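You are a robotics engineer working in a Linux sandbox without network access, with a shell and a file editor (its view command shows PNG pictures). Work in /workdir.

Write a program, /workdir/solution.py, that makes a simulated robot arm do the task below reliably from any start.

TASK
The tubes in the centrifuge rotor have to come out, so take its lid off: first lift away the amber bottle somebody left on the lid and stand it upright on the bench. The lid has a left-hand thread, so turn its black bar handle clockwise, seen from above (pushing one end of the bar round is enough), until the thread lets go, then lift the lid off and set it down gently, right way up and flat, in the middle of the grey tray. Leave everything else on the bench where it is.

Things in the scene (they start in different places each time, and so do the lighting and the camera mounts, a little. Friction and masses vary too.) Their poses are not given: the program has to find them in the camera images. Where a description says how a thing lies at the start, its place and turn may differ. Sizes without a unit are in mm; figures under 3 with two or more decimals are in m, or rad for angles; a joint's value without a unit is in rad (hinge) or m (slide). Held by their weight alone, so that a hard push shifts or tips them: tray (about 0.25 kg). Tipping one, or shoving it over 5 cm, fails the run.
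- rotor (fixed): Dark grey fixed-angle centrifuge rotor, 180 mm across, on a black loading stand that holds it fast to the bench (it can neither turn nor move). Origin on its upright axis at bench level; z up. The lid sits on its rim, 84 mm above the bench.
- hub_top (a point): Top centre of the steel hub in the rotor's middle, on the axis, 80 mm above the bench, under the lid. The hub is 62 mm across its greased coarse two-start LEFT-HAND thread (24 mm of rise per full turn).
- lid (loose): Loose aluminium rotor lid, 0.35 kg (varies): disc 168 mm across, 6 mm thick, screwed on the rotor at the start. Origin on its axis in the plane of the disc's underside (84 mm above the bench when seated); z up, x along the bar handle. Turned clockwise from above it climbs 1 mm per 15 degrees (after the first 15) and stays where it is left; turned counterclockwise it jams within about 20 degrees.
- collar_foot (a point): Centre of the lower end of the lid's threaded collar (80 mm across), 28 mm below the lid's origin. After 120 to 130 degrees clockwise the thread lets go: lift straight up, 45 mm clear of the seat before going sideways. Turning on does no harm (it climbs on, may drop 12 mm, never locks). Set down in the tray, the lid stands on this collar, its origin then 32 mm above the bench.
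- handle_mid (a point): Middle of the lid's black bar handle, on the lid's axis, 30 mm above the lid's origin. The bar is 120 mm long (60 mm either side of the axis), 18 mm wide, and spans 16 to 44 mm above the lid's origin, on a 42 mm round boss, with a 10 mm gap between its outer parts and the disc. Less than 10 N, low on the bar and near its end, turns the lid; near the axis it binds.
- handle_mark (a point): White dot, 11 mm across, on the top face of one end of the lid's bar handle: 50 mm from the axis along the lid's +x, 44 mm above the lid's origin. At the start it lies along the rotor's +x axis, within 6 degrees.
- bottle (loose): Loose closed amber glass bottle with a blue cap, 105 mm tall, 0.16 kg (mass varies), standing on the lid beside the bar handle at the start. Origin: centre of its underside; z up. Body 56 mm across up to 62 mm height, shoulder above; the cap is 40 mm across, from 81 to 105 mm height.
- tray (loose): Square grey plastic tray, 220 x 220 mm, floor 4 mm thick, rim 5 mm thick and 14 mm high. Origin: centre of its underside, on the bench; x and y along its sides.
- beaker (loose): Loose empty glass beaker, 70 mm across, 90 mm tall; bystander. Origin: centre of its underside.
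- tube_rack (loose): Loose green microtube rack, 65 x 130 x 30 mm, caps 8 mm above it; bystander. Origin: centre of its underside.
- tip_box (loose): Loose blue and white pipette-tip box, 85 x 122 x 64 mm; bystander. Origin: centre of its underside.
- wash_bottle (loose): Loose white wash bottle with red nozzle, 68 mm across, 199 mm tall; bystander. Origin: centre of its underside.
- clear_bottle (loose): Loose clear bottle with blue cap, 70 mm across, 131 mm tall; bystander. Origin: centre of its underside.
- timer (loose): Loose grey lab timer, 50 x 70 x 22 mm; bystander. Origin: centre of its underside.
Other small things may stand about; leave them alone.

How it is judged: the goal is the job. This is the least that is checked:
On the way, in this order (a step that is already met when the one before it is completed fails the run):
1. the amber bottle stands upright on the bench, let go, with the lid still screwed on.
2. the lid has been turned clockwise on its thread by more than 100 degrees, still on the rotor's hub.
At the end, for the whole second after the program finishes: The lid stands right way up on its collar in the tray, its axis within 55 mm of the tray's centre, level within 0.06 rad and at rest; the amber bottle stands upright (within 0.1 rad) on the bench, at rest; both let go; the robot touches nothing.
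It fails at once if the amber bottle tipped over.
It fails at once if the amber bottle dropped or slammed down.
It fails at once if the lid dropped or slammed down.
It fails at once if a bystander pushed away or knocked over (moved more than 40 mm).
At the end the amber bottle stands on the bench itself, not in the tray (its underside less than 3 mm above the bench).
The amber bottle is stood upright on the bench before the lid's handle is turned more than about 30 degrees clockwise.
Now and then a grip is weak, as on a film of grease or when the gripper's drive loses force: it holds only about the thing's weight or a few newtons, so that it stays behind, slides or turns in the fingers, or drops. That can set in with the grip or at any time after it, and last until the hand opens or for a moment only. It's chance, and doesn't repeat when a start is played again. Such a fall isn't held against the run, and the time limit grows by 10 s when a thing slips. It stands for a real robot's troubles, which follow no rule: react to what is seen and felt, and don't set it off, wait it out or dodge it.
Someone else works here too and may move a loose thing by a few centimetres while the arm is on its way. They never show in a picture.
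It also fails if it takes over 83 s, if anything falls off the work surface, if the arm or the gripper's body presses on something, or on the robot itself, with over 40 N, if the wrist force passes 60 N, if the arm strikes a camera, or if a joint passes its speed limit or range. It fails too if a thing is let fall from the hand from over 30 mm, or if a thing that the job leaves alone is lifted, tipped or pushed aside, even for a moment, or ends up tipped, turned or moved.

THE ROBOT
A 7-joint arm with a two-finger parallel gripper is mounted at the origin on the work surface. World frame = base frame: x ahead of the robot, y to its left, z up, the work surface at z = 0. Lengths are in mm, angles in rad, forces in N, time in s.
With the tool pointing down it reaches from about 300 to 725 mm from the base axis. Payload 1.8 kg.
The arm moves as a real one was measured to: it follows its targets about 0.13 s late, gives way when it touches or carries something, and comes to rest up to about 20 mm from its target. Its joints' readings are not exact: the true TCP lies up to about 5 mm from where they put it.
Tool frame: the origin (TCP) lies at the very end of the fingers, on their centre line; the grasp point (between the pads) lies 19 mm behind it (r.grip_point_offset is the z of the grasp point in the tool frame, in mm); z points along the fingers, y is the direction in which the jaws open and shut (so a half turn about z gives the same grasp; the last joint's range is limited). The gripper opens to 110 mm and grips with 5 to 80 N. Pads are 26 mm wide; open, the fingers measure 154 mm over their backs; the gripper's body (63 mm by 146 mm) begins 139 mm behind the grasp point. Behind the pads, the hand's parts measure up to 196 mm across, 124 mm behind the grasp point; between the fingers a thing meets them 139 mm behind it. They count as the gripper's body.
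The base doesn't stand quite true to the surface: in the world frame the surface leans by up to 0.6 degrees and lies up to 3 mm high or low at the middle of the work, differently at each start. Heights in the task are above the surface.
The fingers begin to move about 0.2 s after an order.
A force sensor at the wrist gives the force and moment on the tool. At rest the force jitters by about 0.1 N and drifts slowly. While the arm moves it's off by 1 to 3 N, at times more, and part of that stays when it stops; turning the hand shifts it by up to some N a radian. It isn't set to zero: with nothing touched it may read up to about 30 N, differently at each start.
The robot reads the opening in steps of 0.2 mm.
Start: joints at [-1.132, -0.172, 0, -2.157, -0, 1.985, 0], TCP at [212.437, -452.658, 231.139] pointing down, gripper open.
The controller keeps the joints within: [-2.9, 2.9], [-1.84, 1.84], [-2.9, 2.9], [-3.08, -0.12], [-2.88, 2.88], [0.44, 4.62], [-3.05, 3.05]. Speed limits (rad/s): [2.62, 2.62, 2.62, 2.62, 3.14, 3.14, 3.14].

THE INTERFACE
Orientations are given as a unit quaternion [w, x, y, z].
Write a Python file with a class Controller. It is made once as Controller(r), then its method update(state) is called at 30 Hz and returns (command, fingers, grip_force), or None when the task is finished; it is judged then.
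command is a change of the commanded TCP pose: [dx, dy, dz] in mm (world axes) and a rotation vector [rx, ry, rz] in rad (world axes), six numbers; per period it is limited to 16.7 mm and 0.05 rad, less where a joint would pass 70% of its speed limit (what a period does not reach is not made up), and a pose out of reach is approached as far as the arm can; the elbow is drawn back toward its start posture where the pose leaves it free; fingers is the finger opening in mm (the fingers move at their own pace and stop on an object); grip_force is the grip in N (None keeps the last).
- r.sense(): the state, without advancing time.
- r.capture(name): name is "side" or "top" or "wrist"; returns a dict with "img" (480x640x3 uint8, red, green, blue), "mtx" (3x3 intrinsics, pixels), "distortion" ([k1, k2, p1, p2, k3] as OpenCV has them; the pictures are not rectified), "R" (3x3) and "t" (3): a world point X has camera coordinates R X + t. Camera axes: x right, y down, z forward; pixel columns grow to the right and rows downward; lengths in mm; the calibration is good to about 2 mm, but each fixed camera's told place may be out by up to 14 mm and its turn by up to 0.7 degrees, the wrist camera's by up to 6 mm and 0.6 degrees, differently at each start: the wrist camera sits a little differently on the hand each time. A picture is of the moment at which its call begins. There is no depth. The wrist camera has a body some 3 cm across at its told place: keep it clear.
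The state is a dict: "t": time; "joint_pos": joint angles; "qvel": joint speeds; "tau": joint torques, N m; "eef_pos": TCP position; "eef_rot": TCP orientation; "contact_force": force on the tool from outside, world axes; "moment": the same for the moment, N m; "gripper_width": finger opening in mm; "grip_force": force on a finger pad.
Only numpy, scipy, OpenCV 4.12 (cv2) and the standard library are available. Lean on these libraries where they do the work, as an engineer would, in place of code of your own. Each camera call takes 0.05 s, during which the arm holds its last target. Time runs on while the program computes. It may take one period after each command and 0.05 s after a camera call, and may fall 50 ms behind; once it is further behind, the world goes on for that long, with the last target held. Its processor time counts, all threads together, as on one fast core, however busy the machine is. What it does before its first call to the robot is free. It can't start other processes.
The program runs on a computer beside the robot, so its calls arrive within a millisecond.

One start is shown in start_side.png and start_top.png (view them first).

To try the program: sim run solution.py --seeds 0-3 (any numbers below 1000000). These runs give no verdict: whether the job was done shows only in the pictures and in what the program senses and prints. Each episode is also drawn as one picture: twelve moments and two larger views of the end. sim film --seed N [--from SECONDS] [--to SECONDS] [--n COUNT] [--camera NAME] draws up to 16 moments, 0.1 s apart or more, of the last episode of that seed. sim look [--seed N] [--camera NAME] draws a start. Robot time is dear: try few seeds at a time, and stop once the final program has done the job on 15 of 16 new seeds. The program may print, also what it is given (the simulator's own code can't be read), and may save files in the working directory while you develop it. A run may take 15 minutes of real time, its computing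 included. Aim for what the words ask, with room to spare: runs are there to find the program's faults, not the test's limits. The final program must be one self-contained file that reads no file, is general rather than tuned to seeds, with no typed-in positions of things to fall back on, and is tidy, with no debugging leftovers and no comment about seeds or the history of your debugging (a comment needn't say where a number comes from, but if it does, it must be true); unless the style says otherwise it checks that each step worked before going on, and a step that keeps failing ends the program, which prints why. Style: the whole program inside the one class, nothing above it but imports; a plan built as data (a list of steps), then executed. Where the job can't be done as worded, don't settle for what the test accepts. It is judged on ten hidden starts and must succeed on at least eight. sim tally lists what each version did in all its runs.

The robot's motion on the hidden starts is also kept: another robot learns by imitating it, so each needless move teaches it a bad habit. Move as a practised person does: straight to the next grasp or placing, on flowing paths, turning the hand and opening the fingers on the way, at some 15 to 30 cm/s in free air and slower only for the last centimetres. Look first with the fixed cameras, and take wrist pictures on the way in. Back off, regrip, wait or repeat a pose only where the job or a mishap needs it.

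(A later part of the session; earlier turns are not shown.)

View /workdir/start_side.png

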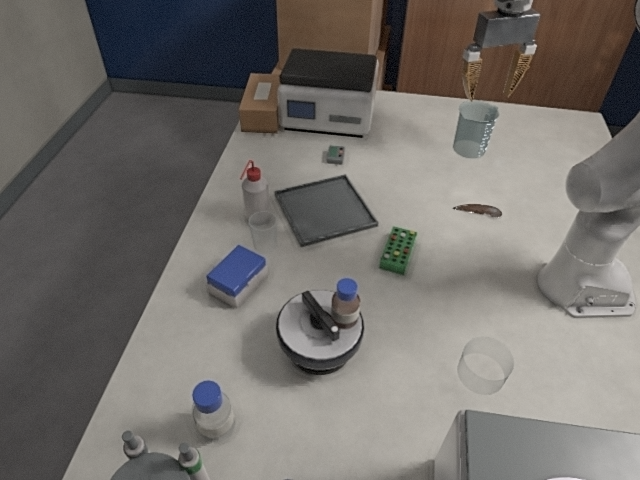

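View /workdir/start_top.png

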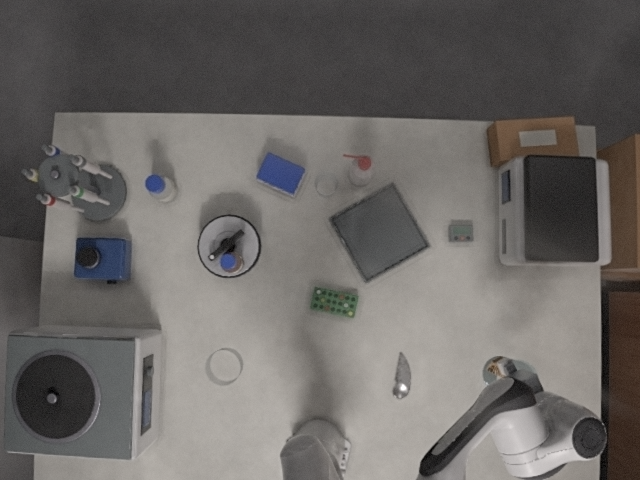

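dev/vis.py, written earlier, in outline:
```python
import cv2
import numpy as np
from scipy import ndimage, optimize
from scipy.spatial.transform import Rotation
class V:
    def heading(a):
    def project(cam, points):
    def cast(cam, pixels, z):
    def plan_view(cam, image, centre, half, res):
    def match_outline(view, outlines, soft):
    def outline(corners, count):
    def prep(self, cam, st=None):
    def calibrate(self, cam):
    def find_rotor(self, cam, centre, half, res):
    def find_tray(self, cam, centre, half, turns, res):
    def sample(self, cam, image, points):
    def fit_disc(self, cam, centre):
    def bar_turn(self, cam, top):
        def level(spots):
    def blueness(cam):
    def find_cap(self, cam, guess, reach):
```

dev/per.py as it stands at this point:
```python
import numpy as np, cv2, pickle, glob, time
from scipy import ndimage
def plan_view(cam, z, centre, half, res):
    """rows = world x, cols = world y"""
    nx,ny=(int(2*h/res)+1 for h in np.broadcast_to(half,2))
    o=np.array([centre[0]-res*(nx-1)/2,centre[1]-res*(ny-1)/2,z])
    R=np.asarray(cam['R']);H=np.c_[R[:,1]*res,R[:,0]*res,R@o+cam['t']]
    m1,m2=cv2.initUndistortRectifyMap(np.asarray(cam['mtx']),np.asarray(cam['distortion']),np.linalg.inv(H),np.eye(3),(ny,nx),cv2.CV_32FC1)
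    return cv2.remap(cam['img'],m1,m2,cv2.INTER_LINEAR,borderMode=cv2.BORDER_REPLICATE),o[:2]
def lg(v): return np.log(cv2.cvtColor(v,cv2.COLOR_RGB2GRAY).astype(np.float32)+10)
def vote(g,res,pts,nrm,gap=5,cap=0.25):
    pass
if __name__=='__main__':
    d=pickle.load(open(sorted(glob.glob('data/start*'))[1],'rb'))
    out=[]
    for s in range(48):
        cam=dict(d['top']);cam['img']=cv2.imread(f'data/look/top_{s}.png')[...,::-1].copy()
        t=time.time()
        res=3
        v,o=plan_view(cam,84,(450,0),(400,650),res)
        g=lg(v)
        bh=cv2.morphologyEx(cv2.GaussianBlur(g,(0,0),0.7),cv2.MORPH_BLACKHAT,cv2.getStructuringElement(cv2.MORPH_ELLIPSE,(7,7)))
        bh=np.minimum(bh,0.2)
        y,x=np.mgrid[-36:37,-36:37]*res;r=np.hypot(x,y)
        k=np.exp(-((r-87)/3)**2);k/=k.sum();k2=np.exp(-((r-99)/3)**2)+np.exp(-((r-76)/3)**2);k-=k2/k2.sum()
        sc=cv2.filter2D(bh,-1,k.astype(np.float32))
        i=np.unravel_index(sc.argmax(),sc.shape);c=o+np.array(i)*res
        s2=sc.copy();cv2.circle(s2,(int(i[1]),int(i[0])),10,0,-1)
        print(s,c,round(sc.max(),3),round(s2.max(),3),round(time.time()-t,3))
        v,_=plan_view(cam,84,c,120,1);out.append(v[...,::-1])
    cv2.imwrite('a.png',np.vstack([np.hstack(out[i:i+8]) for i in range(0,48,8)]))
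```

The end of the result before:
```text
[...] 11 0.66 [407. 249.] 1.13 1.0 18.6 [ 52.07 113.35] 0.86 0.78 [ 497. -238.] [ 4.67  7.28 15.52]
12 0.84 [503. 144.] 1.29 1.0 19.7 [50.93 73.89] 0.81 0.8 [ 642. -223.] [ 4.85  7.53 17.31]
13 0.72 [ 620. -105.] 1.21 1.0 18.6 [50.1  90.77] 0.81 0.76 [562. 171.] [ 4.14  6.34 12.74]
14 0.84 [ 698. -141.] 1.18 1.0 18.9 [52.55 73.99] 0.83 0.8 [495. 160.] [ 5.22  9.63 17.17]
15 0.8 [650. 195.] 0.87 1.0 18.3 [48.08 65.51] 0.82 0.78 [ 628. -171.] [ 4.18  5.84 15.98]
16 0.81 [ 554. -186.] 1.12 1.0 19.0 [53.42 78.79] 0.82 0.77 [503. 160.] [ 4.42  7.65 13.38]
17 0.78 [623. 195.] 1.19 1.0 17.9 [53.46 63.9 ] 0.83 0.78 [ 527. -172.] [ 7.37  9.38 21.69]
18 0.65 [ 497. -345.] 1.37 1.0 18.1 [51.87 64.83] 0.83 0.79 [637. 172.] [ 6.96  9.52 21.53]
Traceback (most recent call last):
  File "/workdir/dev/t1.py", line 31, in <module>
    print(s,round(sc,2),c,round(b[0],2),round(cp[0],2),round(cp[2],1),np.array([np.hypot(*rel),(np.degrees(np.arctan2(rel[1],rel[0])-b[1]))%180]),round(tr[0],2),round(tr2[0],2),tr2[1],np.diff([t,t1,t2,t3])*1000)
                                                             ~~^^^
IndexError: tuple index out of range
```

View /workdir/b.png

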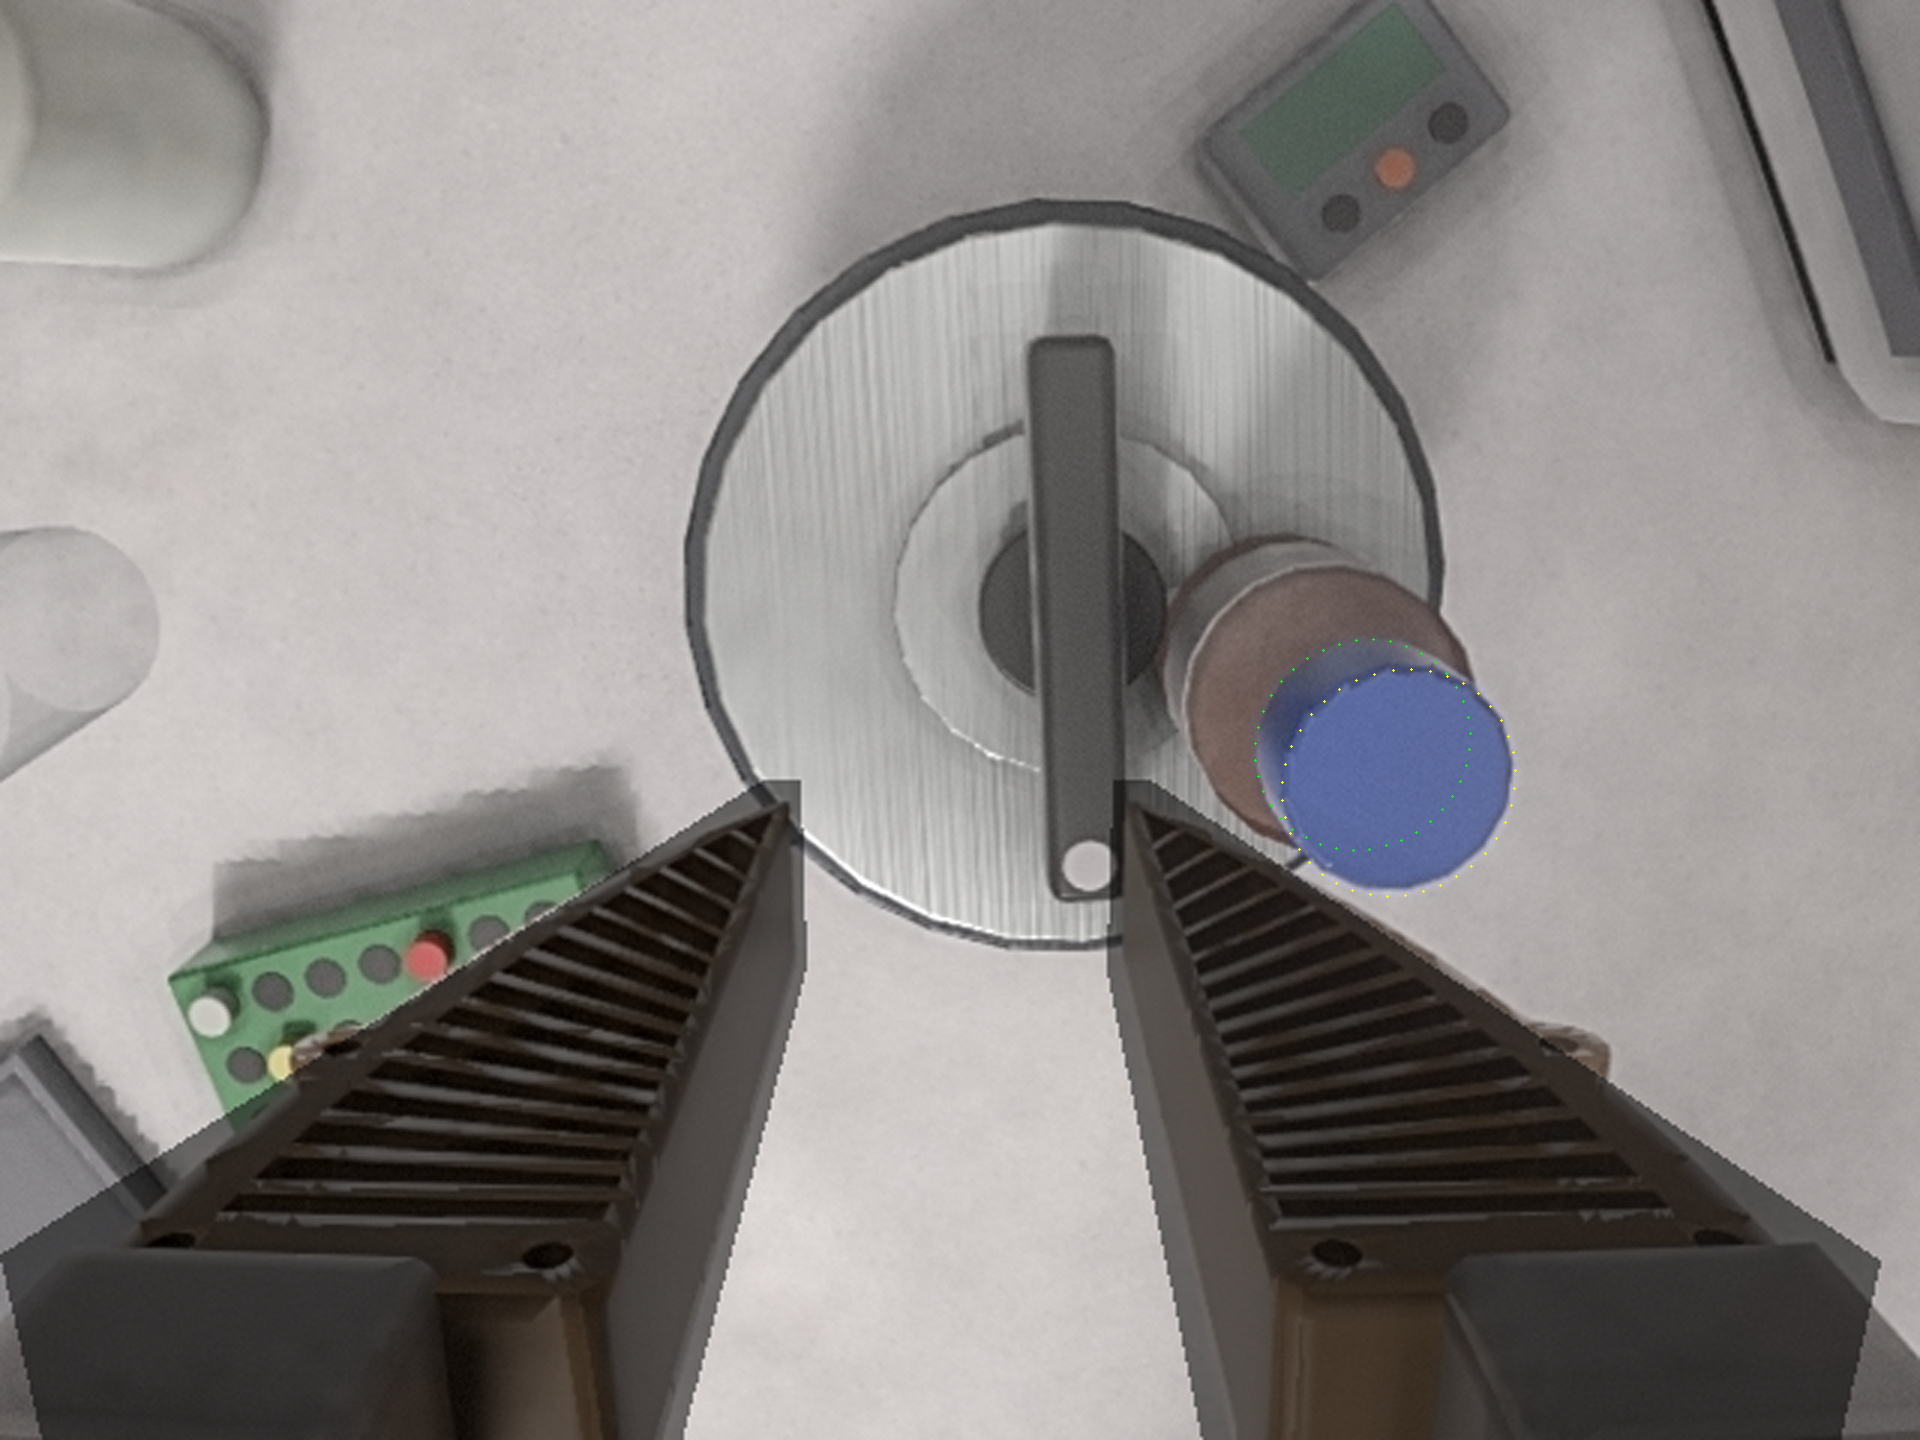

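```bash
cd /workdir; cat > dev/t2.py <<'E'
import sys;sys.path.insert(0,'dev')
from vis import *
import pickle,glob,time
np.set_printoptions(precision=2,suppress=True,linewidth=200)
v=V()
d=pickle.load(open(sorted(glob.glob('data/start*'))[1],'rb'));out=[];L=[]
for s in range(48):
    cam=dict(d['top']);cam['img']=cv2.imread(f'data/look/top_{s}.png')[...,::-1].copy();top=v.prep(cam)
    sc,c=v.find_rotor(top,(500,0,87),(250,550),3)
    b=v.blueness(top);bv,_=v.plan_view(top,b,(*c,195),70,3)
    img=cv2.GaussianBlur(top['img'],(0,0),.7).astype(np.float32);red=(img[...,0]-np.maximum(img[...,1],img[...,2]))/(img[...,0]+20)
    L.append((np.sort(bv.ravel())[-50],np.percentile(b[300:400,280:380],99),np.sort(red[130:230,280:440].ravel())[-40]))
    g=top['grey']
    dog=np.abs(cv2.GaussianBlur(g,(0,0),0.9)-cv2.GaussianBlur(g,(0,0),2.0))
    view,corner=v.plan_view(top,dog,(450,0,0),(400,600),3)
    noise=np.median(view)
    m=(view>max(0.011,4*noise)).astype(np.uint8)
    n,lab,st,_=cv2.connectedComponentsWithStats(m);m=(st[:,4]>=6)[lab]&(m>0)
    im,_=v.plan_view(top,top['img'],(450,0,0),(400,600),3);im=im[...,::-1].copy();im[m]=(0,0,255)
    cv2.putText(im,f'{s} {noise:.4f}',(5,20),0,.5,(0,255,255))
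    out.append(im)
L=np.array(L);print(L.min(0),L.max(0));print(np.sort(L[:,0]))
cv2.imwrite('a.png',np.vstack([np.hstack(out[i:i+7]) for i in range(0,28,7)]))
E
python3 dev/t2.py
```

View /workdir/a.png

```text
[ 0.18 -0.07  0.15] [0.37 0.03 0.49]
[0.18 0.19 0.21 0.23 0.26 0.27 0.28 0.28 0.28 0.29 0.29 0.29 0.29 0.29 0.29 0.29 0.29 0.3  0.3  0.3  0.3  0.3  0.3  0.31 0.31 0.31 0.31 0.32 0.32 0.32 0.32 0.32 0.33 0.33 0.33 0.33 0.33 0.33 0.34
 0.34 0.34 0.34 0.35 0.35 0.35 0.35 0.35 0.37]
```

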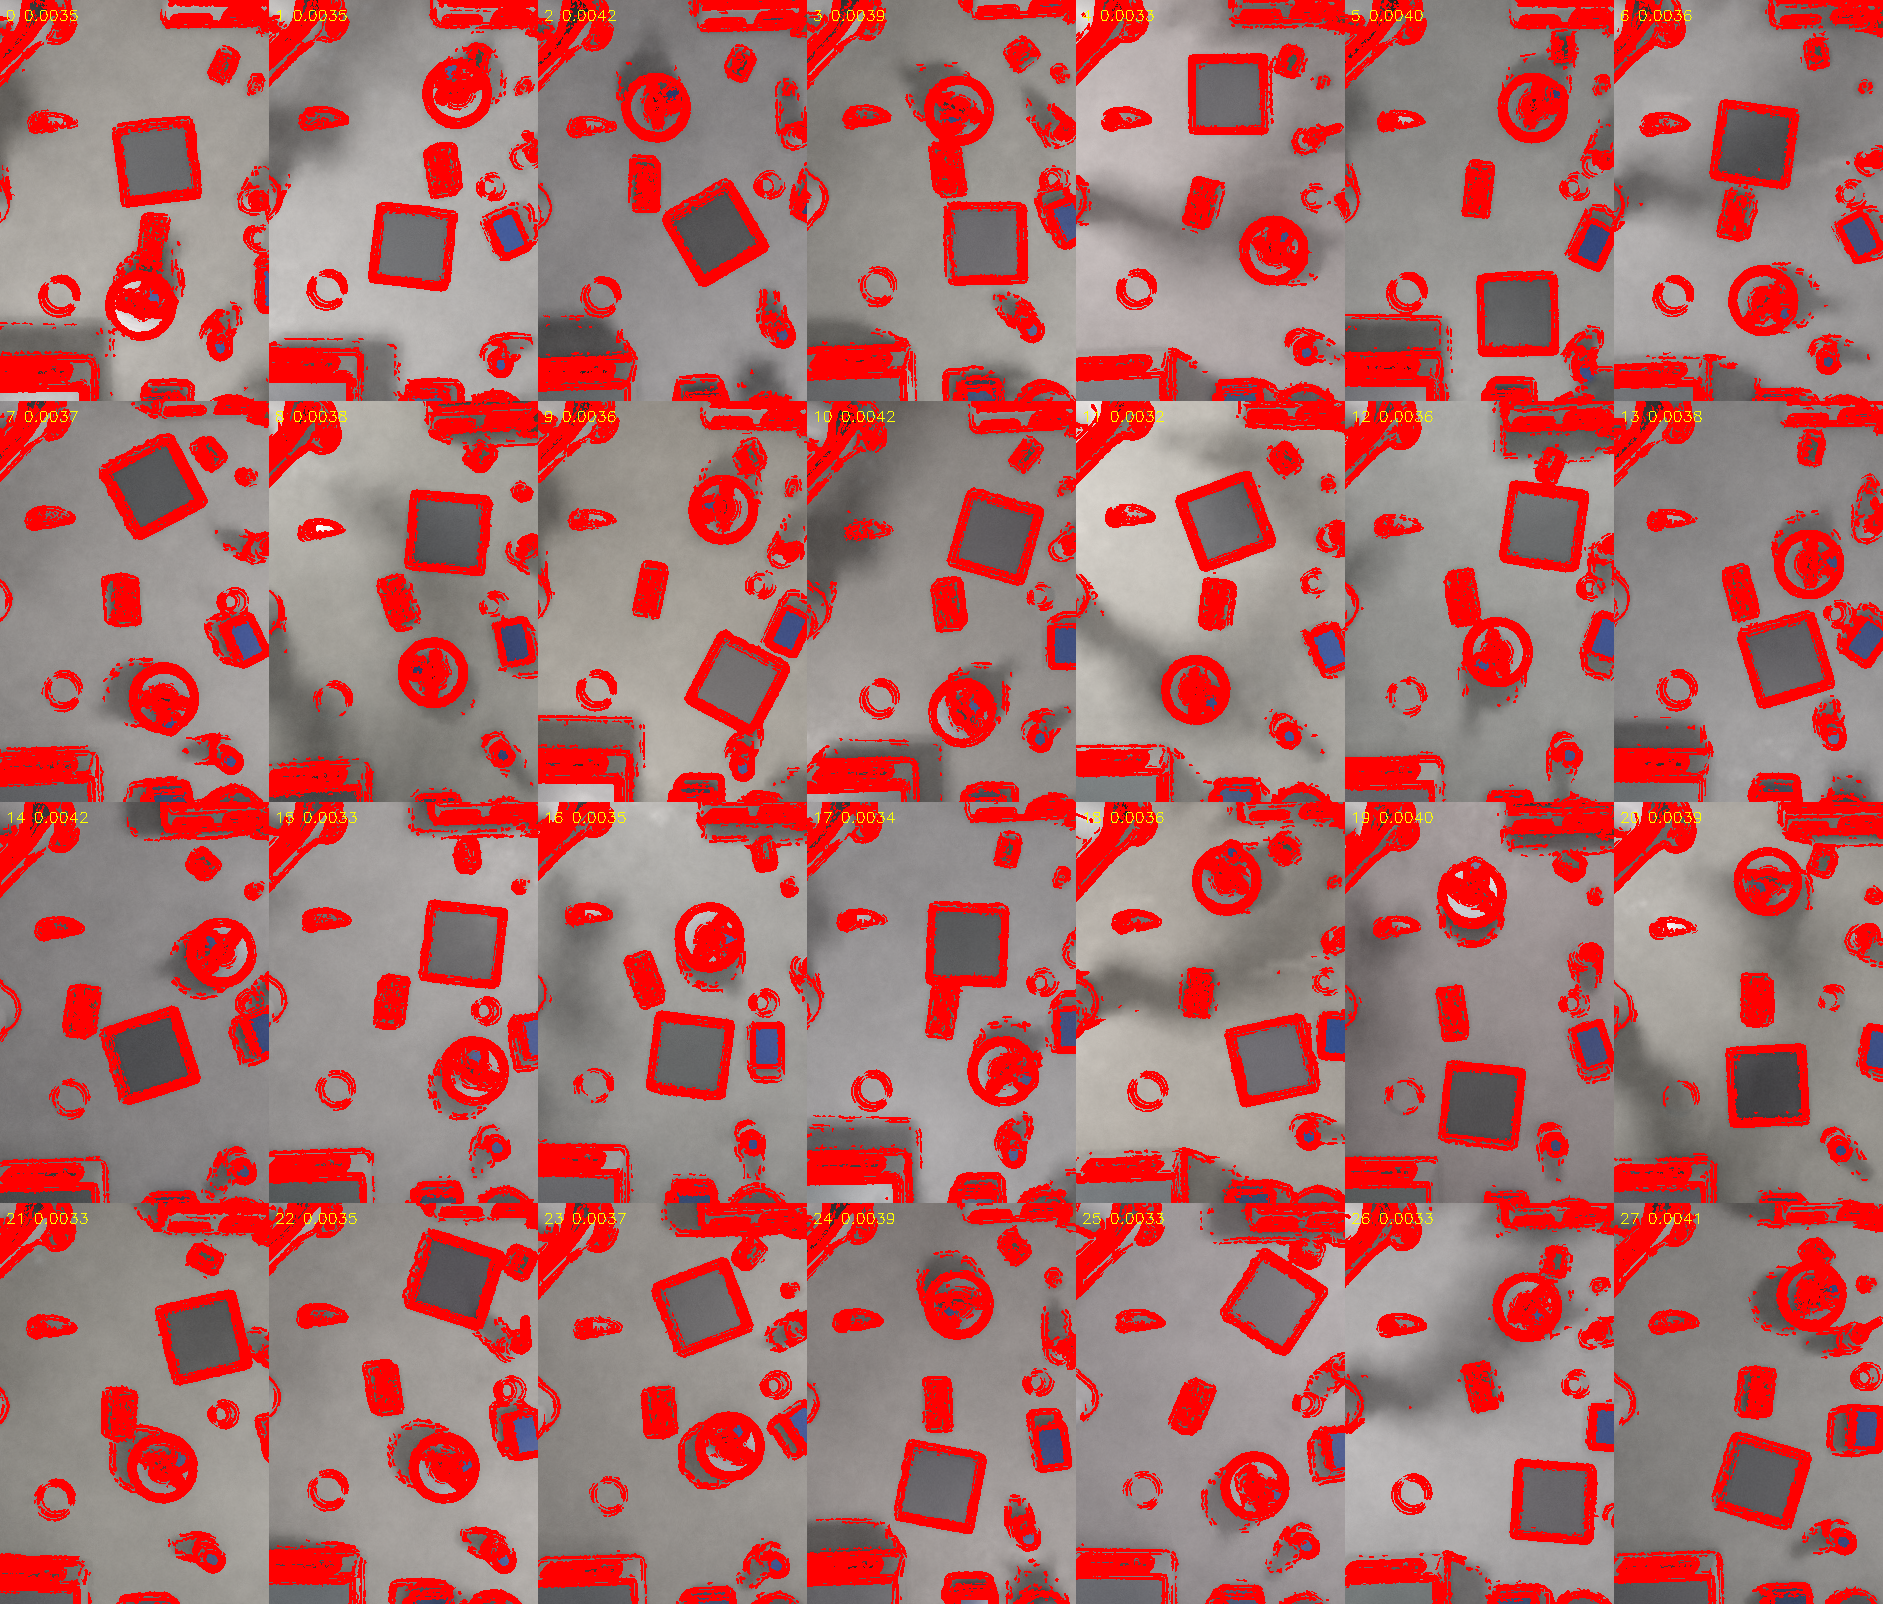

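```bash
cd /workdir; cat > solution.py <<'E'
from collections import deque

import cv2
import numpy as np
from scipy import ndimage, optimize
from scipy.spatial.transform import Rotation


class Controller:
    """Stands the amber bottle on the bench, unscrews the rotor's lid and sets it down in the tray.

    Lengths are in mm, angles in rad. A pose is [x, y, z, yaw, pitch, roll] of the TCP, with the tool
    pointing down at zero pitch and roll. Steps are generators that yield once per control period.
    """

    # The things. Heights on the lid count from its origin.
    SEAT, DISC_TOP, BAR_TOP, COLLAR, DISC_RADIUS, BAR_WIDTH = 84, 6, 44, 28, 84, 18
    BOTTLE_HEIGHT, CAP_WIDTH, TRAY_FLOOR = 105, 40, 4
    RISE = 24 / (2 * np.pi)             # of the thread, per rad
    UNSCREW = np.radians(145)           # the thread lets go by 130 degrees

    # The grasps.
    CAP_DEPTH, BAR_DEPTH = 25, 23       # fingertips below the top of the cap and of the bar
    CAP_OPENING, BAR_OPENING = 72, 50
    CAP_GRIP, BAR_GRIP = 35, 70

    # The motion.
    SPEED, ACCEL, CREEP = 270, 700, 25
    LAG = 0.17                          # of the arm behind its target, friction included
    SCALE = np.array([1, 1, 1, 220, 220, 220])      # weighs turning against travel
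    WRIST_RANGE = 2.83                  # of the last joint, less a margin
    TRIES = 4

    class Mishap(Exception):
        """A step did not work out."""

    def __init__(self, r):
        cv2.setNumThreads(1)
        self.r = r
        # Each step: its name, its action, and the step to go back to if it fails.
        self.plan = [
            ("survey the bench", self.survey, "survey the bench"),
            ("grasp the bottle", self.grasp_bottle, "grasp the bottle"),
            ("stand the bottle on the bench", self.park_bottle, "grasp the bottle"),
            ("grasp the lid", self.grasp_lid, "grasp the lid"),
            ("unscrew the lid", self.unscrew_lid, "grasp the lid"),
            ("set the lid in the tray", self.park_lid, "grasp the lid"),
            ("check the lid", self.check_lid, "grasp the lid"),
        ]
        self.job = self.execute()
        self.ref = self.now = None
        self.fingers, self.grip = 110, self.CAP_GRIP
        self.trim = np.zeros(6)
        self.history = deque(maxlen=15)
        self.tare = None                # while set, the hand yields to forces that differ from it
        self.mount = np.zeros(4)        # wrist camera's shift and roll from its told place
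        self.bias = {"top": np.zeros(3), "side": np.zeros(3)}
        self.looked = -np.inf

    def update(self, state):
        if self.ref is None:
            self.ref, self.now = np.zeros(6), state["t"]
            self.read(state)
            self.ref, self.sent = self.pose.copy(), self.pose.copy()
        self.dt = 0
        self.read(state)
        try:
            next(self.job)
        except StopIteration:
            return None
        return self.servo(), self.fingers, self.grip

    def execute(self):
        names = [step[0] for step in self.plan]
        failures = dict.fromkeys(names, 0)
        index = 0
        while index < len(self.plan):
            name, action, fallback = self.plan[index]
            try:
                yield from action()
                print(f"{self.now:5.1f} s  done: {name}")
                index += 1
            except self.Mishap as why:
                print(f"{self.now:5.1f} s  could not {name}: {why}")
                failures[name] += 1
                if failures[name] == self.TRIES:
                    print(f"Giving up: '{name}' failed {self.TRIES} times.")
                    return
                index = names.index(fallback)
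                yield

    # ---------------------------------------------------------------- steps

    def survey(self):
        self.calibrate_wrist(self.look("wrist"))
        top, side = self.look("top"), self.look("side")
        score, axis = self.find_rotor(top, (500, 0, self.SEAT), (250, 500), 3)
        self.require(score > 0.4, "the rotor is not in sight")
        self.seat = np.r_[axis, self.SEAT]
        self.lid = self.seat.copy()
        self.turn = self.start_turn = self.find_bar(top, self.lid)[1]
        self.cap = self.find_cap(top, self.seat + self.up(self.DISC_TOP + self.BOTTLE_HEIGHT), 90)
        self.require(self.cap is not None, "the bottle is not in sight")
        score, self.tray, self.tray_turn = self.find_tray(top, (500, 0), (250, 500), np.radians(range(0, 90, 5)), 5)
        self.require(score > 0.5, "the tray is not in sight")
        self.track_tray(top)
        self.bias["side"][:2] = self.tray - self.find_tray(side, self.tray, 60, self.tray_turn + np.radians([-2, 0, 2]), 2)[1]
        self.first_view, self.first_axis = top, axis
        yield

    def grasp_bottle(self):
        def locate(cam):
            if self.track_seat(cam):
                self.cap[2] = self.seat[2] + self.DISC_TOP + self.BOTTLE_HEIGHT
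                cap = self.find_cap(cam, self.cap, 70)
                self.cap = self.cap if cap is None else cap
                return cap is not None

        yaw = self.bar_yaw()
        yield from self.swoop(lambda: self.at(self.cap - self.up(self.CAP_DEPTH), yaw), self.CAP_DEPTH,
                              self.CAP_OPENING, locate)
        yield from self.close(self.CAP_WIDTH, self.CAP_GRIP)

    def park_bottle(self):
        hang = self.pose[2] - (self.cap[2] - self.BOTTLE_HEIGHT)
        spot, over_bar = self.choose_spot()
        start = self.ref.copy()
        end = self.at([*spot, self.floor + hang], self.easy_yaw(spot))
        height = self.seat[2] + (self.BAR_TOP if over_bar else self.DISC_TOP) + 25 + hang
        rise = min(height - start[2], 25)
        yield from self.set_down([self.level(start, height), self.level(end, height), end],
                                 [(rise - 5, 30), (70, 70)], self.CAP_WIDTH, 3)
        yield from self.release(self.CAP_OPENING, self.CAP_WIDTH)
        self.cap = np.r_[self.pose[:2], self.floor + self.BOTTLE_HEIGHT]

    def grasp_lid(self):
        yield from self.swoop(lambda: self.at(self.lid + self.up(self.BAR_TOP - self.BAR_DEPTH), yaw + self.turn - turn),
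                              self.BAR_DEPTH, self.BAR_OPENING, self.track_seat) if (yaw := self.bar_yaw(), turn := self.turn) else ()
        yield from self.close(self.BAR_WIDTH, self.BAR_GRIP, soft=True)

    def unscrew_lid(self):
        start, first = self.ref.copy(), self.pose[3]
        angle = self.UNSCREW - (self.start_turn - self.turn)
        for _ in self.glide([start + [0, 0, self.RISE * angle, -angle, 0, 0]], speed=250):
            self.require(abs(self.width - self.BAR_WIDTH) < 7, "the bar turned in the fingers")
            yield
        yield from self.wait(lambda: first - self.pose[3] > angle - 0.1, 1.0)
        self.turn -= first - self.pose[3]
        self.require(first - self.pose[3] > angle - 0.1, "the lid does not turn")

    def park_lid(self):
        self.track_tray(self.look("top"))
        self.stiffen()
        hang = self.BAR_TOP - self.BAR_DEPTH
        start = self.ref.copy()
        end = self.at([*self.tray, self.floor + self.TRAY_FLOOR + self.COLLAR + hang], self.easy_yaw(self.tray))
        path = [self.level(start, self.seat[2] + 68 + hang), self.level(end, self.seat[2] + 55 + hang), end]

        def follow_tray(left):
            if 40 < left < 350 and self.due(0.35):
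                self.track_tray(self.look("side"))
                self.shift[:2] = self.tray - end[:2]

        yield from self.set_down(path, [(20, 50), (100, 70)], self.BAR_WIDTH, 5, follow_tray)
        yield from self.release(self.BAR_OPENING, self.BAR_WIDTH)

    def check_lid(self):
        for _ in self.glide([self.ref + [0, 0, 90, 0, 0, 0]]):
            yield
        self.look("wrist")

    # ---------------------------------------------------------------- skills

    def swoop(self, goal, depth, opening, locate):
        """Flies to the grasp pose goal(), which locate() refines from wrist pictures on the way in."""
        first, start = goal(), self.ref.copy()
        apex = first[2] + depth + 55
        if start[2] < apex - 30:
            path, blends = [self.level(start, apex - 5), self.level(first, apex), first], [(45, 70), (90, 45)]
        else:
            path, blends = [self.level(first, apex + 15), first], [(130, 60)]
        seen, held = False, 0
        for left in self.glide(path, blends, ease=(15, 70)):
            if left < 300:
                self.fingers = opening
            if depth < left < 200 and self.due(0.25):
                seen = locate(self.look("wrist")) or seen
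                self.shift = goal() - first
            astray = np.linalg.norm((self.shift - self.shifted + self.error)[:2])
            self.halt = left < depth + 25 and (not seen or astray > 6 + 0.4 * max(left - depth, 0))
            held += self.dt * self.halt
            self.require(held < 2, "the wrist camera does not find it")
            yield
        yield from self.wait(lambda: (np.abs(self.pose - goal())[:3] < [2.5, 2.5, 6]).all(), 1.0)

    def close(self, size, grip, soft=False):
        self.fingers, self.grip = 0, grip
        yield from self.wait(lambda: self.width < size + 12, 1.0)
        if soft:
            self.tare = self.force.copy()
        yield from self.wait(lambda: self.state["grip_force"] > 0.6 * grip or self.width < size - 8, 0.5)
        self.require(abs(self.width - size) < 7, f"the fingers closed to {self.width:.0f} mm")

    def set_down(self, path, blends, size, touch, watch=None):
        """Carries the held thing along the path and lowers it until its support takes the weight."""
        overrun = 15
        path = path[:-1] + [path[-1] - [0, 0, overrun, 0, 0, 0]]
        loads = deque(maxlen=12)
        for left in self.glide(path, blends, ease=(overrun + 5, self.CREEP)):
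            self.require(self.width > size - 8, "it slipped from the fingers")
            if watch:
                watch(left)
            loads.append(self.force[2])
            if left < overrun + 40 and self.force[2] - np.median(loads) > touch:
                break
            yield
        else:
            raise self.Mishap("no support was felt")
        self.ref[2] = self.pose[2]
        self.history.clear()

    def release(self, opening, size):
        self.fingers = opening
        yield from self.wait(lambda: self.width > size + 12, 1.5)
        self.require(self.width > size + 12, "the fingers do not open")

    # ---------------------------------------------------------------- choices

    @property
    def floor(self):
        return self.seat[2] - self.SEAT

    def bar_yaw(self):
        """The hand's yaw across the bar that leaves the last joint room for the rest of the turn."""
        rest = max(self.UNSCREW - (self.start_turn - self.turn), 0)
        bearing = np.arctan2(self.lid[1], self.lid[0])
        yaws = self.turn + np.pi * np.arange(-5, 6)
        joint = bearing - yaws
        excess = np.maximum(np.maximum(-joint, joint + rest) - self.WRIST_RANGE, 0)
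        return yaws[np.argmin(1000 * excess + np.abs(yaws - self.ref[3]))]

    def easy_yaw(self, place):
        """The present yaw, or the nearest that the last joint allows at that place."""
        bearing = np.arctan2(place[1], place[0])
        return np.clip(self.ref[3], bearing - self.WRIST_RANGE, bearing + self.WRIST_RANGE)

    def choose_spot(self):
        """The nearest roomy place for the bottle that is out of the lid's way, and whether the bar is in between."""
        cam, res = self.first_view, 4
        detail = np.abs(cv2.GaussianBlur(cam["grey"], (0, 0), 0.9) - cv2.GaussianBlur(cam["grey"], (0, 0), 2))
        view, corner = self.plan_view(cam, detail, (450, 0, 0), (400, 600), res)
        _, labels, stats, _ = cv2.connectedComponentsWithStats((view > 3.2 * np.median(view)).astype(np.uint8))
        taken = (labels > 0) & (stats[labels, cv2.CC_STAT_AREA] >= 5)
        room = res * cv2.distanceTransform((~taken).astype(np.uint8), cv2.DIST_L2, 5)[::2, ::2].ravel()
        rows, cols = np.indices(view.shape)[:, ::2, ::2]
        spots = corner + res * np.c_[cols.ravel(), rows.ravel()] + self.bias["top"][:2]
        reach = np.linalg.norm(spots, axis=1)
        usable = ((room > 50) & (reach > 340) & (reach < 670) & (np.abs(spots[:, 1]) < 0.85 * spots[:, 0])
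                  & (np.linalg.norm(spots - self.seat[:2], axis=1) > 165)
                  & (np.linalg.norm(spots - self.tray, axis=1) > 210)
                  & (self.gap(spots, self.seat[:2], self.tray) > 120))
        self.require(usable.any(), "there is no free place on the bench")
        spots, room = spots[usable], room[usable]
        bar = self.seat[:2] + np.linspace(-60, 60, 7)[:, None] * self.heading(self.turn)
        start_gap = np.linalg.norm(bar - self.cap[:2], axis=1).min()
        over_bar = self.gap(bar[:, None], self.cap[:2], spots).min(0) < min(start_gap - 2, 50)
        cost = np.linalg.norm(spots - self.cap[:2], axis=1) + 50 * over_bar + 5 * np.maximum(80 - room, 0)
        best = cost.argmin()
        return spots[best], over_bar[best]

    # ---------------------------------------------------------------- motion

    def read(self, state):
        self.dt = min(self.dt + state["t"] - self.now, 0.1)
        self.state, self.now = state, state["t"]
        self.hand = Rotation.from_quat(state["eef_rot"], scalar_first=True)
        angles = (self.hand * Rotation.from_rotvec([np.pi, 0, 0])).as_euler("ZYX")
        self.pose = np.r_[state["eef_pos"], self.ref[3:] + self.wrap(angles - self.ref[3:])]
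        self.force, self.width = np.array(state["contact_force"]), state["gripper_width"]

    def servo(self):
        """The command that keeps the arm on the reference against its friction and sag."""
        self.history.append((self.now, self.ref.copy()))
        times, refs = map(np.array, zip(*self.history))
        self.error = np.array([np.interp(self.now - self.LAG, times, axis) for axis in refs.T]) - self.pose
        push = self.error.copy()
        drift = 4 * self.error
        if self.tare is not None:
            load = self.force - self.tare
            push[:3] = drift[4:] = 0
            drift[:3] = 3 * (load - np.clip(load, -1.5, 1.5))
        limit = np.array([30, 30, 30, 0.15, 0.08, 0.08])
        self.trim = np.clip(self.trim + drift * min(self.dt, 0.05), -limit, limit)
        step = self.ref + self.trim + 0.8 * push - self.sent
        step /= max(1, np.linalg.norm(step[:3]) / 15, np.linalg.norm(step[3:]) / 0.047)
        before, after = Rotation.from_euler("ZYX", [self.sent[3:], (self.sent + step)[3:]])
        self.sent = self.sent + step
        return np.r_[step[:3], (after * before.inv()).as_rotvec()]

    def stiffen(self):
        """Ends yielding: the reference takes over from where the hand is."""
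        self.tare = None
        self.trim[:3] = self.sent[:3] - self.pose[:3]
        self.ref[:3] = self.pose[:3]
        self.history = deque(((t, np.r_[self.ref[:3], ref[3:]]) for t, ref in self.history), self.history.maxlen)

    def glide(self, path, blends=(), speed=SPEED, ease=(0, 0)):
        """Moves the reference along a path with rounded corners, yielding the length that is left.

        blends: how far before and after each corner it is rounded. ease: the length and speed of a slow
        finish. Meanwhile the caller may displace the path by self.shift, or stop on it by self.halt.
        """
        corners = np.array([self.ref, *path]) * self.SCALE
        legs = np.diff(corners, axis=0)
        lengths = np.linalg.norm(legs, axis=1) + 1e-9
        room = np.r_[1, np.full(max(len(legs) - 2, 0), 0.5), 1]
        u = np.linspace(0, 1, 40)[:, None]
        points = [corners[:1]]
        for i, (before, after) in enumerate(blends):
            points.append(corners[i + 1] - (1 - u) ** 2 * legs[i] * min(before / lengths[i], room[i])
                          + u ** 2 * legs[i + 1] * min(after / lengths[i + 1], room[i + 1]))
        points = np.vstack(points + [corners[-1:]])
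        moves = np.diff(points, axis=0)
        along = np.r_[0, np.maximum(np.linalg.norm(moves[:, :3], axis=1), np.linalg.norm(moves[:, 3:], axis=1)).cumsum()]
        total = along[-1] + 1e-6
        grid = np.linspace(0, total, int(total / 3) + 3)
        points = np.array([np.interp(grid, along, axis) for axis in points.T])
        bend = np.linalg.norm(np.gradient(np.gradient(points[:3], grid, axis=1), grid, axis=1), axis=0)
        allowed = np.minimum(speed, np.sqrt(self.ACCEL / (bend + 1e-9)))
        if ease[0]:
            allowed[grid > total - ease[0]] = ease[1]
        allowed[-1] = 10
        braking = 1.4 * self.ACCEL * grid
        allowed = np.sqrt(np.minimum.accumulate((allowed ** 2 + braking)[::-1])[::-1] - braking)

        self.shift, self.shifted, self.halt = np.zeros(6), np.zeros(6), False
        done = pace = 0
        while done < total:
            yield total - done
            wanted = 0 if self.halt else np.interp(done + pace * self.dt / 2, grid, allowed)
            pace += np.clip(wanted - pace, -2 * self.ACCEL * self.dt, self.ACCEL * self.dt)
            done += pace * self.dt
            rate = 7 * (self.shift - self.shifted)
            self.shifted += self.dt * rate / max(1, np.linalg.norm(rate * self.SCALE) / 100)
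            self.ref = np.array([np.interp(done, grid, axis) for axis in points]) / self.SCALE + self.shifted
        self.ref += self.shift - self.shifted

    def wait(self, condition, timeout):
        deadline = self.now + timeout
        while not condition() and self.now < deadline:
            yield

    # ---------------------------------------------------------------- vision

    def due(self, interval):
        return self.now - self.looked >= interval

    def look(self, name):
        """A picture, with the camera's corrected place and a mask of what the fingers leave in view."""
        self.read(self.r.sense())
        self.looked = self.now
        cam = {key: np.asarray(value) for key, value in self.r.capture(name).items()}
        cam["eye"] = -cam["R"].T @ cam["t"]
        cam["grey"] = cv2.log(cv2.cvtColor(cam["img"], cv2.COLOR_RGB2GRAY).astype(np.float32) + 10)
        cam["clear"] = np.ones(cam["grey"].shape, np.uint8)
        if name == "wrist":
            cam.update(hand=self.hand, tcp=self.pose[:3], width=self.width)
            cam = self.remount(cam, self.mount)
            for side in (-1, 1):
                finger = [(x, side * (self.width / 2 + y), z) for x in (-15, 15)
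                          for y, z in ((-1.5, 1), (4, 1), (28, -65), (48, -125), (-1.5, -125))]
                pixels = self.project(cam, cam["tcp"] + self.hand.apply(finger))
                cv2.fillConvexPoly(cam["clear"], cv2.convexHull(pixels.astype(np.int32)), 0)
        else:
            cam["eye"] = cam["eye"] + self.bias[name]
        self.read(self.r.sense())
        return cam

    @staticmethod
    def remount(cam, mount):
        roll = Rotation.from_rotvec([0, 0, mount[3]]).as_matrix()
        return dict(cam, eye=cam["eye"] + cam["hand"].apply(mount[:3]), R=roll @ cam["R"])

    def calibrate_wrist(self, cam):
        """Finds how the wrist camera really sits from where the fingertips' corners show."""
        blue = cv2.log(cv2.GaussianBlur(cam["img"][..., 2].astype(np.float32), (0, 0), 0.8) + 10)
        shape = self.outline(2 * np.array([(-30, 12.5), (0, 0), (3, 52), (-17, 87)]), 10)     # pixels from the corner
        tips = cam["tcp"] + cam["hand"].apply([(13.1, side * (cam["width"] / 2 + 0.5), 0) for side in (-1, 1)])
        seen = []
        for guess, flip in zip(self.project(cam, tips), (1, -1)):
            patch = cv2.getRectSubPix(blue, (215, 215), tuple(guess))[:, ::flip]
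            score, at, _ = self.match(cv2.resize(patch, None, fx=2, fy=2, interpolation=cv2.INTER_CUBIC), [shape])
            self.require(score > 0.3, "the fingertips are not in sight")
            seen.append(guess + (at - 214.5) / 2 * [flip, 1])
        self.mount += optimize.least_squares(lambda mount: (self.project(self.remount(cam, mount), tips) - seen).ravel(),
                                             np.zeros(4), x_scale=[1, 1, 1, 0.01]).x

    def find_rotor(self, cam, centre, half, res):
        """Score and axis of the dark ring that the rotor's rim makes round the lid."""
        view, corner = self.plan_view(cam, cam["grey"], centre, np.add(half, 95), res)
        ring = self.heading(np.linspace(0, 2 * np.pi, 40, endpoint=False))
        shape = np.r_[91 * ring, 83 * ring] / res, np.r_[ring, -ring]
        score, at, _ = self.match(cv2.GaussianBlur(view, (0, 0), 0.7), [shape])
        return score, corner + at * res

    def find_tray(self, cam, centre, half, turns, res):
        """Score, centre and turn of the tray's outline."""
        view, corner = self.plan_view(cam, cam["grey"], [*centre, self.floor + 12], np.add(half, 156), res)
        square = np.pi / 4 + np.arange(5) * np.pi / 2
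        shapes = [self.outline(110 * np.sqrt(2) / res * self.heading(turn + square), 8) for turn in turns]
        score, at, index = self.match(cv2.GaussianBlur(view, (0, 0), 0.8), shapes)
        return score, corner + at * res, turns[index]

    def track_tray(self, cam):
        score, centre, turn = self.find_tray(cam, self.tray, 70, self.tray_turn + np.radians(range(-15, 16, 3)), 3)
        if score > 0.4:
            self.tray, self.tray_turn = centre, turn

    def track_seat(self, cam):
        """Measures the lid on the rotor in a wrist picture; the disc's apparent size gives the height."""
        score, axis = self.find_rotor(cam, self.lid + self.up(3), 45, 2)
        centre = np.r_[axis, self.lid[2] + self.DISC_TOP]
        grey, clear = (cv2.warpPolar(self.plan_view(cam, cam[key], centre, 100, 0.5)[0], (200, 120), (200, 200), 200,
                                     cv2.INTER_LINEAR) for key in ("grey", "clear"))
        fall = ndimage.gaussian_filter1d(grey, 1.3, axis=1, order=1)[:, 152:182]
        edge = (152 + fall.argmin(1))[:, None] / 2 * self.heading(np.arange(120) * np.pi / 60)
        edge = edge[clear[:, 150:186].all(1) & (fall.min(1) < -0.03)]
        if score < 0.3 or len(edge) < 60:
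            return False
        fit = optimize.least_squares(lambda c: np.linalg.norm(edge - c[:2], axis=1) - c[2], [0, 0, self.DISC_RADIUS],
                                     loss="cauchy", f_scale=0.5)
        if (np.abs(fit.fun) < 1).sum() < 60:
            return False
        top = cam["eye"] + (centre + [*fit.x[:2], 0] - cam["eye"]) * self.DISC_RADIUS / fit.x[2]
        self.lid = top - self.up(self.DISC_TOP)
        moved = np.r_[self.lid[:2] - self.first_axis, 0] - self.bias["top"]
        self.bias = {name: bias + moved for name, bias in self.bias.items()}
        self.tray = self.tray + moved[:2]
        self.seat = self.lid.copy()
        score, turn = self.find_bar(cam, self.lid)
        if score > 0.6:
            self.turn += self.wrap(turn - self.turn)
        return True

    def find_bar(self, cam, origin):
        """Score and heading of the white dot on the black bar of a lid at that origin."""
        view, _ = self.plan_view(cam, cam["grey"], origin + self.up(self.BAR_TOP), 70, 0.5)
        turns = np.radians(np.arange(0, 360, 0.5))
        circle = np.exp(1j * np.arange(12) * np.pi / 6)

        def shade(spots):
            at = (2 * np.asarray(spots) * np.exp(1j * turns)[:, None] + 140 + 140j).astype(np.complex64)
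            return cv2.remap(view, at.real.copy(), at.imag.copy(), cv2.INTER_LINEAR).mean(1)

        bar = [complex(x, y) for x in (-55, -47, -39, -31, 31, 39) for y in (-5, 0, 5)]
        scores = 2 * shade(50 + np.r_[0, 4 * circle]) - shade(50 + 7 * circle) - shade(bar)
        return scores.max(), turns[scores.argmax()]

    def find_cap(self, cam, guess, reach):
        """The centre of the top of an upright blue cap near the guess and at its height, or None."""
        red, green, blue = cv2.split(cv2.GaussianBlur(cam["img"], (0, 0), 0.7).astype(np.float32))
        tint = (blue - np.maximum(red, green)) / (blue + 20)
        count, labels, stats, centres = cv2.connectedComponentsWithStats((tint > 0.1).astype(np.uint8))
        pixel = np.linalg.norm(cam["eye"] - guess) / cam["mtx"][0, 0]
        near = np.linalg.norm(self.cast(cam, centres, guess[2]) - guess[:2], axis=1) < reach
        best, cap = 0.6, None
        for label in np.flatnonzero(near & (stats[:, cv2.CC_STAT_AREA] * pixel ** 2 > 400) & (np.arange(count) > 0)):
            blob = labels == label
            blob &= tint > 0.55 * np.percentile(tint[blob], 70)
            rim = max(cv2.findContours(blob.astype(np.uint8), cv2.RETR_EXTERNAL, cv2.CHAIN_APPROX_NONE)[0], key=len)[:, 0]
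            rim = rim[cam["clear"][rim[:, 1], rim[:, 0]] > 0]
            if len(rim) * pixel < 60:
                continue
            rim = rim[::len(rim) // 80 + 1]
            upper, lower = self.cast(cam, rim, guess[2]), self.cast(cam, rim, guess[2] - 14)
            fit = optimize.least_squares(lambda c: self.gap(c[:2], upper, lower) - c[2], [*upper.mean(0), 20],
                                         loss="soft_l1", f_scale=pixel)
            score = (np.abs(fit.fun) < 1.2 + pixel).mean()
            if score > best and abs(fit.x[2] - 19.5) < 1.5 + pixel:
                best, cap = score, np.r_[fit.x[:2], guess[2]]
        return cap

    @staticmethod
    def project(cam, points):
        return cv2.projectPoints(np.reshape(points, (-1, 3)) - cam["eye"], cv2.Rodrigues(cam["R"])[0], np.zeros(3),
                                 cam["mtx"], cam["distortion"])[0][:, 0]

    @staticmethod
    def cast(cam, pixels, z):
        """Where the pixels' rays meet the level z."""
        flat = cv2.undistortPoints(np.asarray(pixels, float).reshape(-1, 1, 2), cam["mtx"], cam["distortion"])[:, 0]
        rays = np.c_[flat, np.ones(len(flat))] @ cam["R"]
        return cam["eye"][:2] + rays[:, :2] / rays[:, 2:] * (z - cam["eye"][2])

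    @staticmethod
    def plan_view(cam, image, centre, half, res):
        """The image laid on the level of centre (columns along x, rows along y), and its first pixel's place."""
        size = (2 * np.ceil(np.broadcast_to(half, 2) / res) + 1).astype(int)
        corner = np.array(centre, float) - [*(res * (size // 2)), 0]
        to_camera = cam["R"] @ np.c_[[res, 0, 0], [0, res, 0], corner - cam["eye"]]
        maps = cv2.initUndistortRectifyMap(cam["mtx"], cam["distortion"], np.linalg.inv(to_camera), np.eye(3),
                                           size.tolist(), cv2.CV_32FC1)
        return cv2.remap(image, *maps, cv2.INTER_LINEAR, borderMode=cv2.BORDER_REPLICATE), corner[:2]

    @staticmethod
    def outline(corners, count):
        """Points along the sides of a dark polygon, and their outward normals."""
        sides = np.diff(corners, axis=0)
        share = (np.arange(count)[:, None] + 0.5) / count
        normals = sides[:, ::-1] * [1, -1] / np.linalg.norm(sides, axis=1, keepdims=True)
        return (corners[:-1, None] + share * sides[:, None]).reshape(-1, 2), np.repeat(normals, count, 0)

    @staticmethod
    def match(view, shapes):
        """Score (up to 1), pixel and index of the outline whose normals best agree with the view's edges."""
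        gx, gy = cv2.Sobel(view, -1, 1, 0, scale=1 / 8), cv2.Sobel(view, -1, 0, 1, scale=1 / 8)
        strength = cv2.magnitude(gx, gy) + 0.03
        gx, gy = gx / strength, gy / strength
        results = []
        for index, (offsets, normals) in enumerate(shapes):
            offsets = np.round(offsets).astype(int)
            border = np.abs(offsets).max()
            rows, cols = np.subtract(view.shape, 2 * border)
            votes = sum(cv2.addWeighted(gx[y:y + rows, x:x + cols], nx, gy[y:y + rows, x:x + cols], ny, 0)
                        for (x, y), (nx, ny) in zip(offsets + border, normals))
            _, score, _, at = cv2.minMaxLoc(votes)
            results.append((score / len(offsets), at + np.array(border), index))
        return max(results, key=lambda result: result[0])

    # ---------------------------------------------------------------- helpers

    def require(self, condition, otherwise):
        if not condition:
            raise self.Mishap(otherwise)

    @staticmethod
    def at(position, yaw):
        return np.array([*position, yaw, 0, 0])

    @staticmethod
    def level(pose, z):
        return np.r_[pose[:2], z, pose[3:]]

    @staticmethod
    def up(height):
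        return np.array([0, 0, height])

    @staticmethod
    def heading(angle):
        return np.stack([np.cos(angle), np.sin(angle)], -1)

    @staticmethod
    def wrap(angle):
        return (angle + np.pi) % (2 * np.pi) - np.pi

    @staticmethod
    def gap(point, start, end):
        """Distance from points to line segments."""
        run = end - start
        share = np.clip(((point - start) * run).sum(-1) / ((run ** 2).sum(-1) + 1e-9), 0, 1)
        return np.linalg.norm(start + share[..., None] * run - point, axis=-1)
E
python3 - <<'E'
s=open('/workdir/solution.py').read()
a=s.index("        yield from self.swoop(lambda: self.at(self.lid");b=s.index("        yield from self.close(self.BAR_WIDTH")
s=s[:a]+"""        across = self.bar_yaw() - self.turn
        yield from self.swoop(lambda: self.at(self.lid + self.up(self.BAR_TOP - self.BAR_DEPTH), self.turn + across),
                              self.BAR_DEPTH, self.BAR_OPENING, self.track_seat)
"""+s[b:]
open('/workdir/solution.py','w').write(s)
E
cat > dev/wrap.py <<'E'


import pickle as _p, time as _t, os as _os, traceback as _tb
_Base = Controller
class _R:
    def __init__(s, r, pics): s.r, s.pics, s.grip_point_offset = r, pics, r.grip_point_offset
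    def sense(s): return s.r.sense()
    def capture(s, n):
        st = s.r.sense(); c = s.r.capture(n); s.pics.append((n, st, c)); return c
class Controller(_Base):
    def __init__(s, r):
        s._pics, s._log = [], []
        super().__init__(_R(r, s._pics))
    def update(s, st):
        t0 = _t.process_time()
        try:
            out = super().update(st)
            if 'inject' in globals(): out = inject(s, st, out)
        except Exception:
            print(_tb.format_exc()); out = None
        s._log.append(dict(st=st, ref=s.ref.copy(), sent=s.sent.copy(), pose=s.pose.copy(), trim=s.trim.copy(), fingers=s.fingers, cpu=_t.process_time() - t0, npic=len(s._pics),
                           **{k: np.copy(getattr(s, k, np.nan)) for k in ('cap', 'lid', 'seat', 'tray', 'turn', 'halt', 'mount')}))
        if out is None or st['t'] > 80:
            for n in ('top', 'side', 'wrist'): s.r.capture(n)
            name = f"/workdir/data/run_{int(s.first_axis[0])}_{int(s.first_axis[1])}.pkl"
            _p.dump((s._log, s._pics), open(name, 'wb')); print(name)
            return None
        return out
E
cat > dev/go.sh <<'E'
cd /workdir; cat solution.py dev/wrap.py $2 > dev/logged.py; sim run dev/logged.py --seeds $1
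E
cat > dev/an.py <<'E'
import numpy as np,pickle,sys
np.set_printoptions(precision=1,suppress=True,linewidth=220,floatmode='fixed')
log,pics=pickle.load(open(sys.argv[1],'rb'));k=int(sys.argv[2]);a,b=map(float,sys.argv[3:5]) if len(sys.argv)>3 else (0,99)
D=np.array([1,1,1,57.3,57.3,57.3]);f0=log[0]['st']
for i in range(0,len(log),k):
    l=log[i];st=l['st']
    if a<=st['t']<=b:
        p=log[max(i-2,0)];v=np.linalg.norm(l['pose'][:3]-p['pose'][:3])/(st['t']-p['st']['t']+1e-9)
        print(f"{st['t']:5.2f}",l['pose']*D,'e',((l['pose']-l['ref'])*D)[:4],f"v{v:3.0f}",'tr',(l['trim']*D)[:4],'F',st['contact_force']-f0['contact_force'],f"Mz{st['moment'][2]-f0['moment'][2]:5.2f} w{st['gripper_width']:.1f} g{st['grip_force']:.0f} q7 {st['joint_pos'][6]:.2f}",'H'*int(l['halt']==1),f"{1000*max(x['cpu'] for x in log[max(0,i-k+1):i+1]):.0f}ms")
if len(sys.argv)<=3:
  for p,l in zip(log,log[1:]):
    if l['npic']>p['npic']:print(f"{l['st']['t']:5.2f}",pics[l['npic']-1][0],'cap',l['cap'],'lid',l['lid'],'turn',np.round(l['turn']*57.3,1),'tray',l['tray'])
E
bash dev/go.sh 0
```

```text
seed 0: stopped at 0.00 s: the program stopped with an error, or used up its computing time (0.0 s)
  peaks (forces smoothed over 0.04 s; joint_speed as a share of its limit): {'wrist_N': 0.0, 'joint_speed': 0.0}
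  printed:
    Traceback (most recent call last):
      File "/workdir/dev/logged.py", line 583, in update
        s._log.append(dict(st=st, ref=s.ref.copy(), sent=s.sent.copy(), pose=s.pose.copy(), trim=s.trim.copy(), fingers=s.fingers, cpu=_t.process_time() - t0, npic=len(s._pics),
                                                         ^^^^^^
    AttributeError: 'Controller' object has no attribute 'sent'
    Traceback (most recent call last):
      File "/workdir/dev/logged.py", line 579, in update
        out = super().update(st)
      File "/workdir/dev/logged.py", line 63, in update
        self.read(state)
        ~~~~~~~~~^^^^^^^
      File "/workdir/dev/logged.py", line 275, in read
        self.dt = min(self.dt + state["t"] - self.now, 0.1)
                      ^^^^^^^
    AttributeError: 'Controller' object has no attribute 'dt'. Did you mean: 'at'?
1 run
```

```bash
cd /workdir; python3 - <<'E'
s=open('/workdir/solution.py').read()
s=s.replace("""        if self.ref is None:
            self.ref, self.now = np.zeros(6), state["t"]
            self.read(state)
            self.ref, self.sent = self.pose.copy(), self.pose.copy()
        self.dt = 0
        self.read(state)
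""","""        self.dt = 0
        self.read(state)
        if self.sent is None:
            self.ref, self.sent = self.pose.copy(), self.pose.copy()
""").replace("""        self.ref = self.now = None
""","""        self.now = 0
        self.ref, self.sent = np.zeros(6), None         # where the hand should be; the arm's target
""")
open('/workdir/solution.py','w').write(s)
E
bash dev/go.sh 0
```

```text
seed 0: ran (18.83 s)
  peaks (forces smoothed over 0.04 s; joint_speed as a share of its limit): {'wrist_N': 10.09, 'joint_speed': 0.41}
  printed:
      0.2 s  done: survey the bench
      5.5 s  done: grasp the bottle
      7.9 s  done: stand the bottle on the bench
     10.5 s  done: grasp the lid
     13.2 s  done: unscrew the lid
     16.5 s  done: set the lid in the tray
     17.4 s  done: check the lid
    /workdir/data/run_467_297.pkl
seed 0 drawn, picture: /workdir/pics/film_6_0.png
1 run
```

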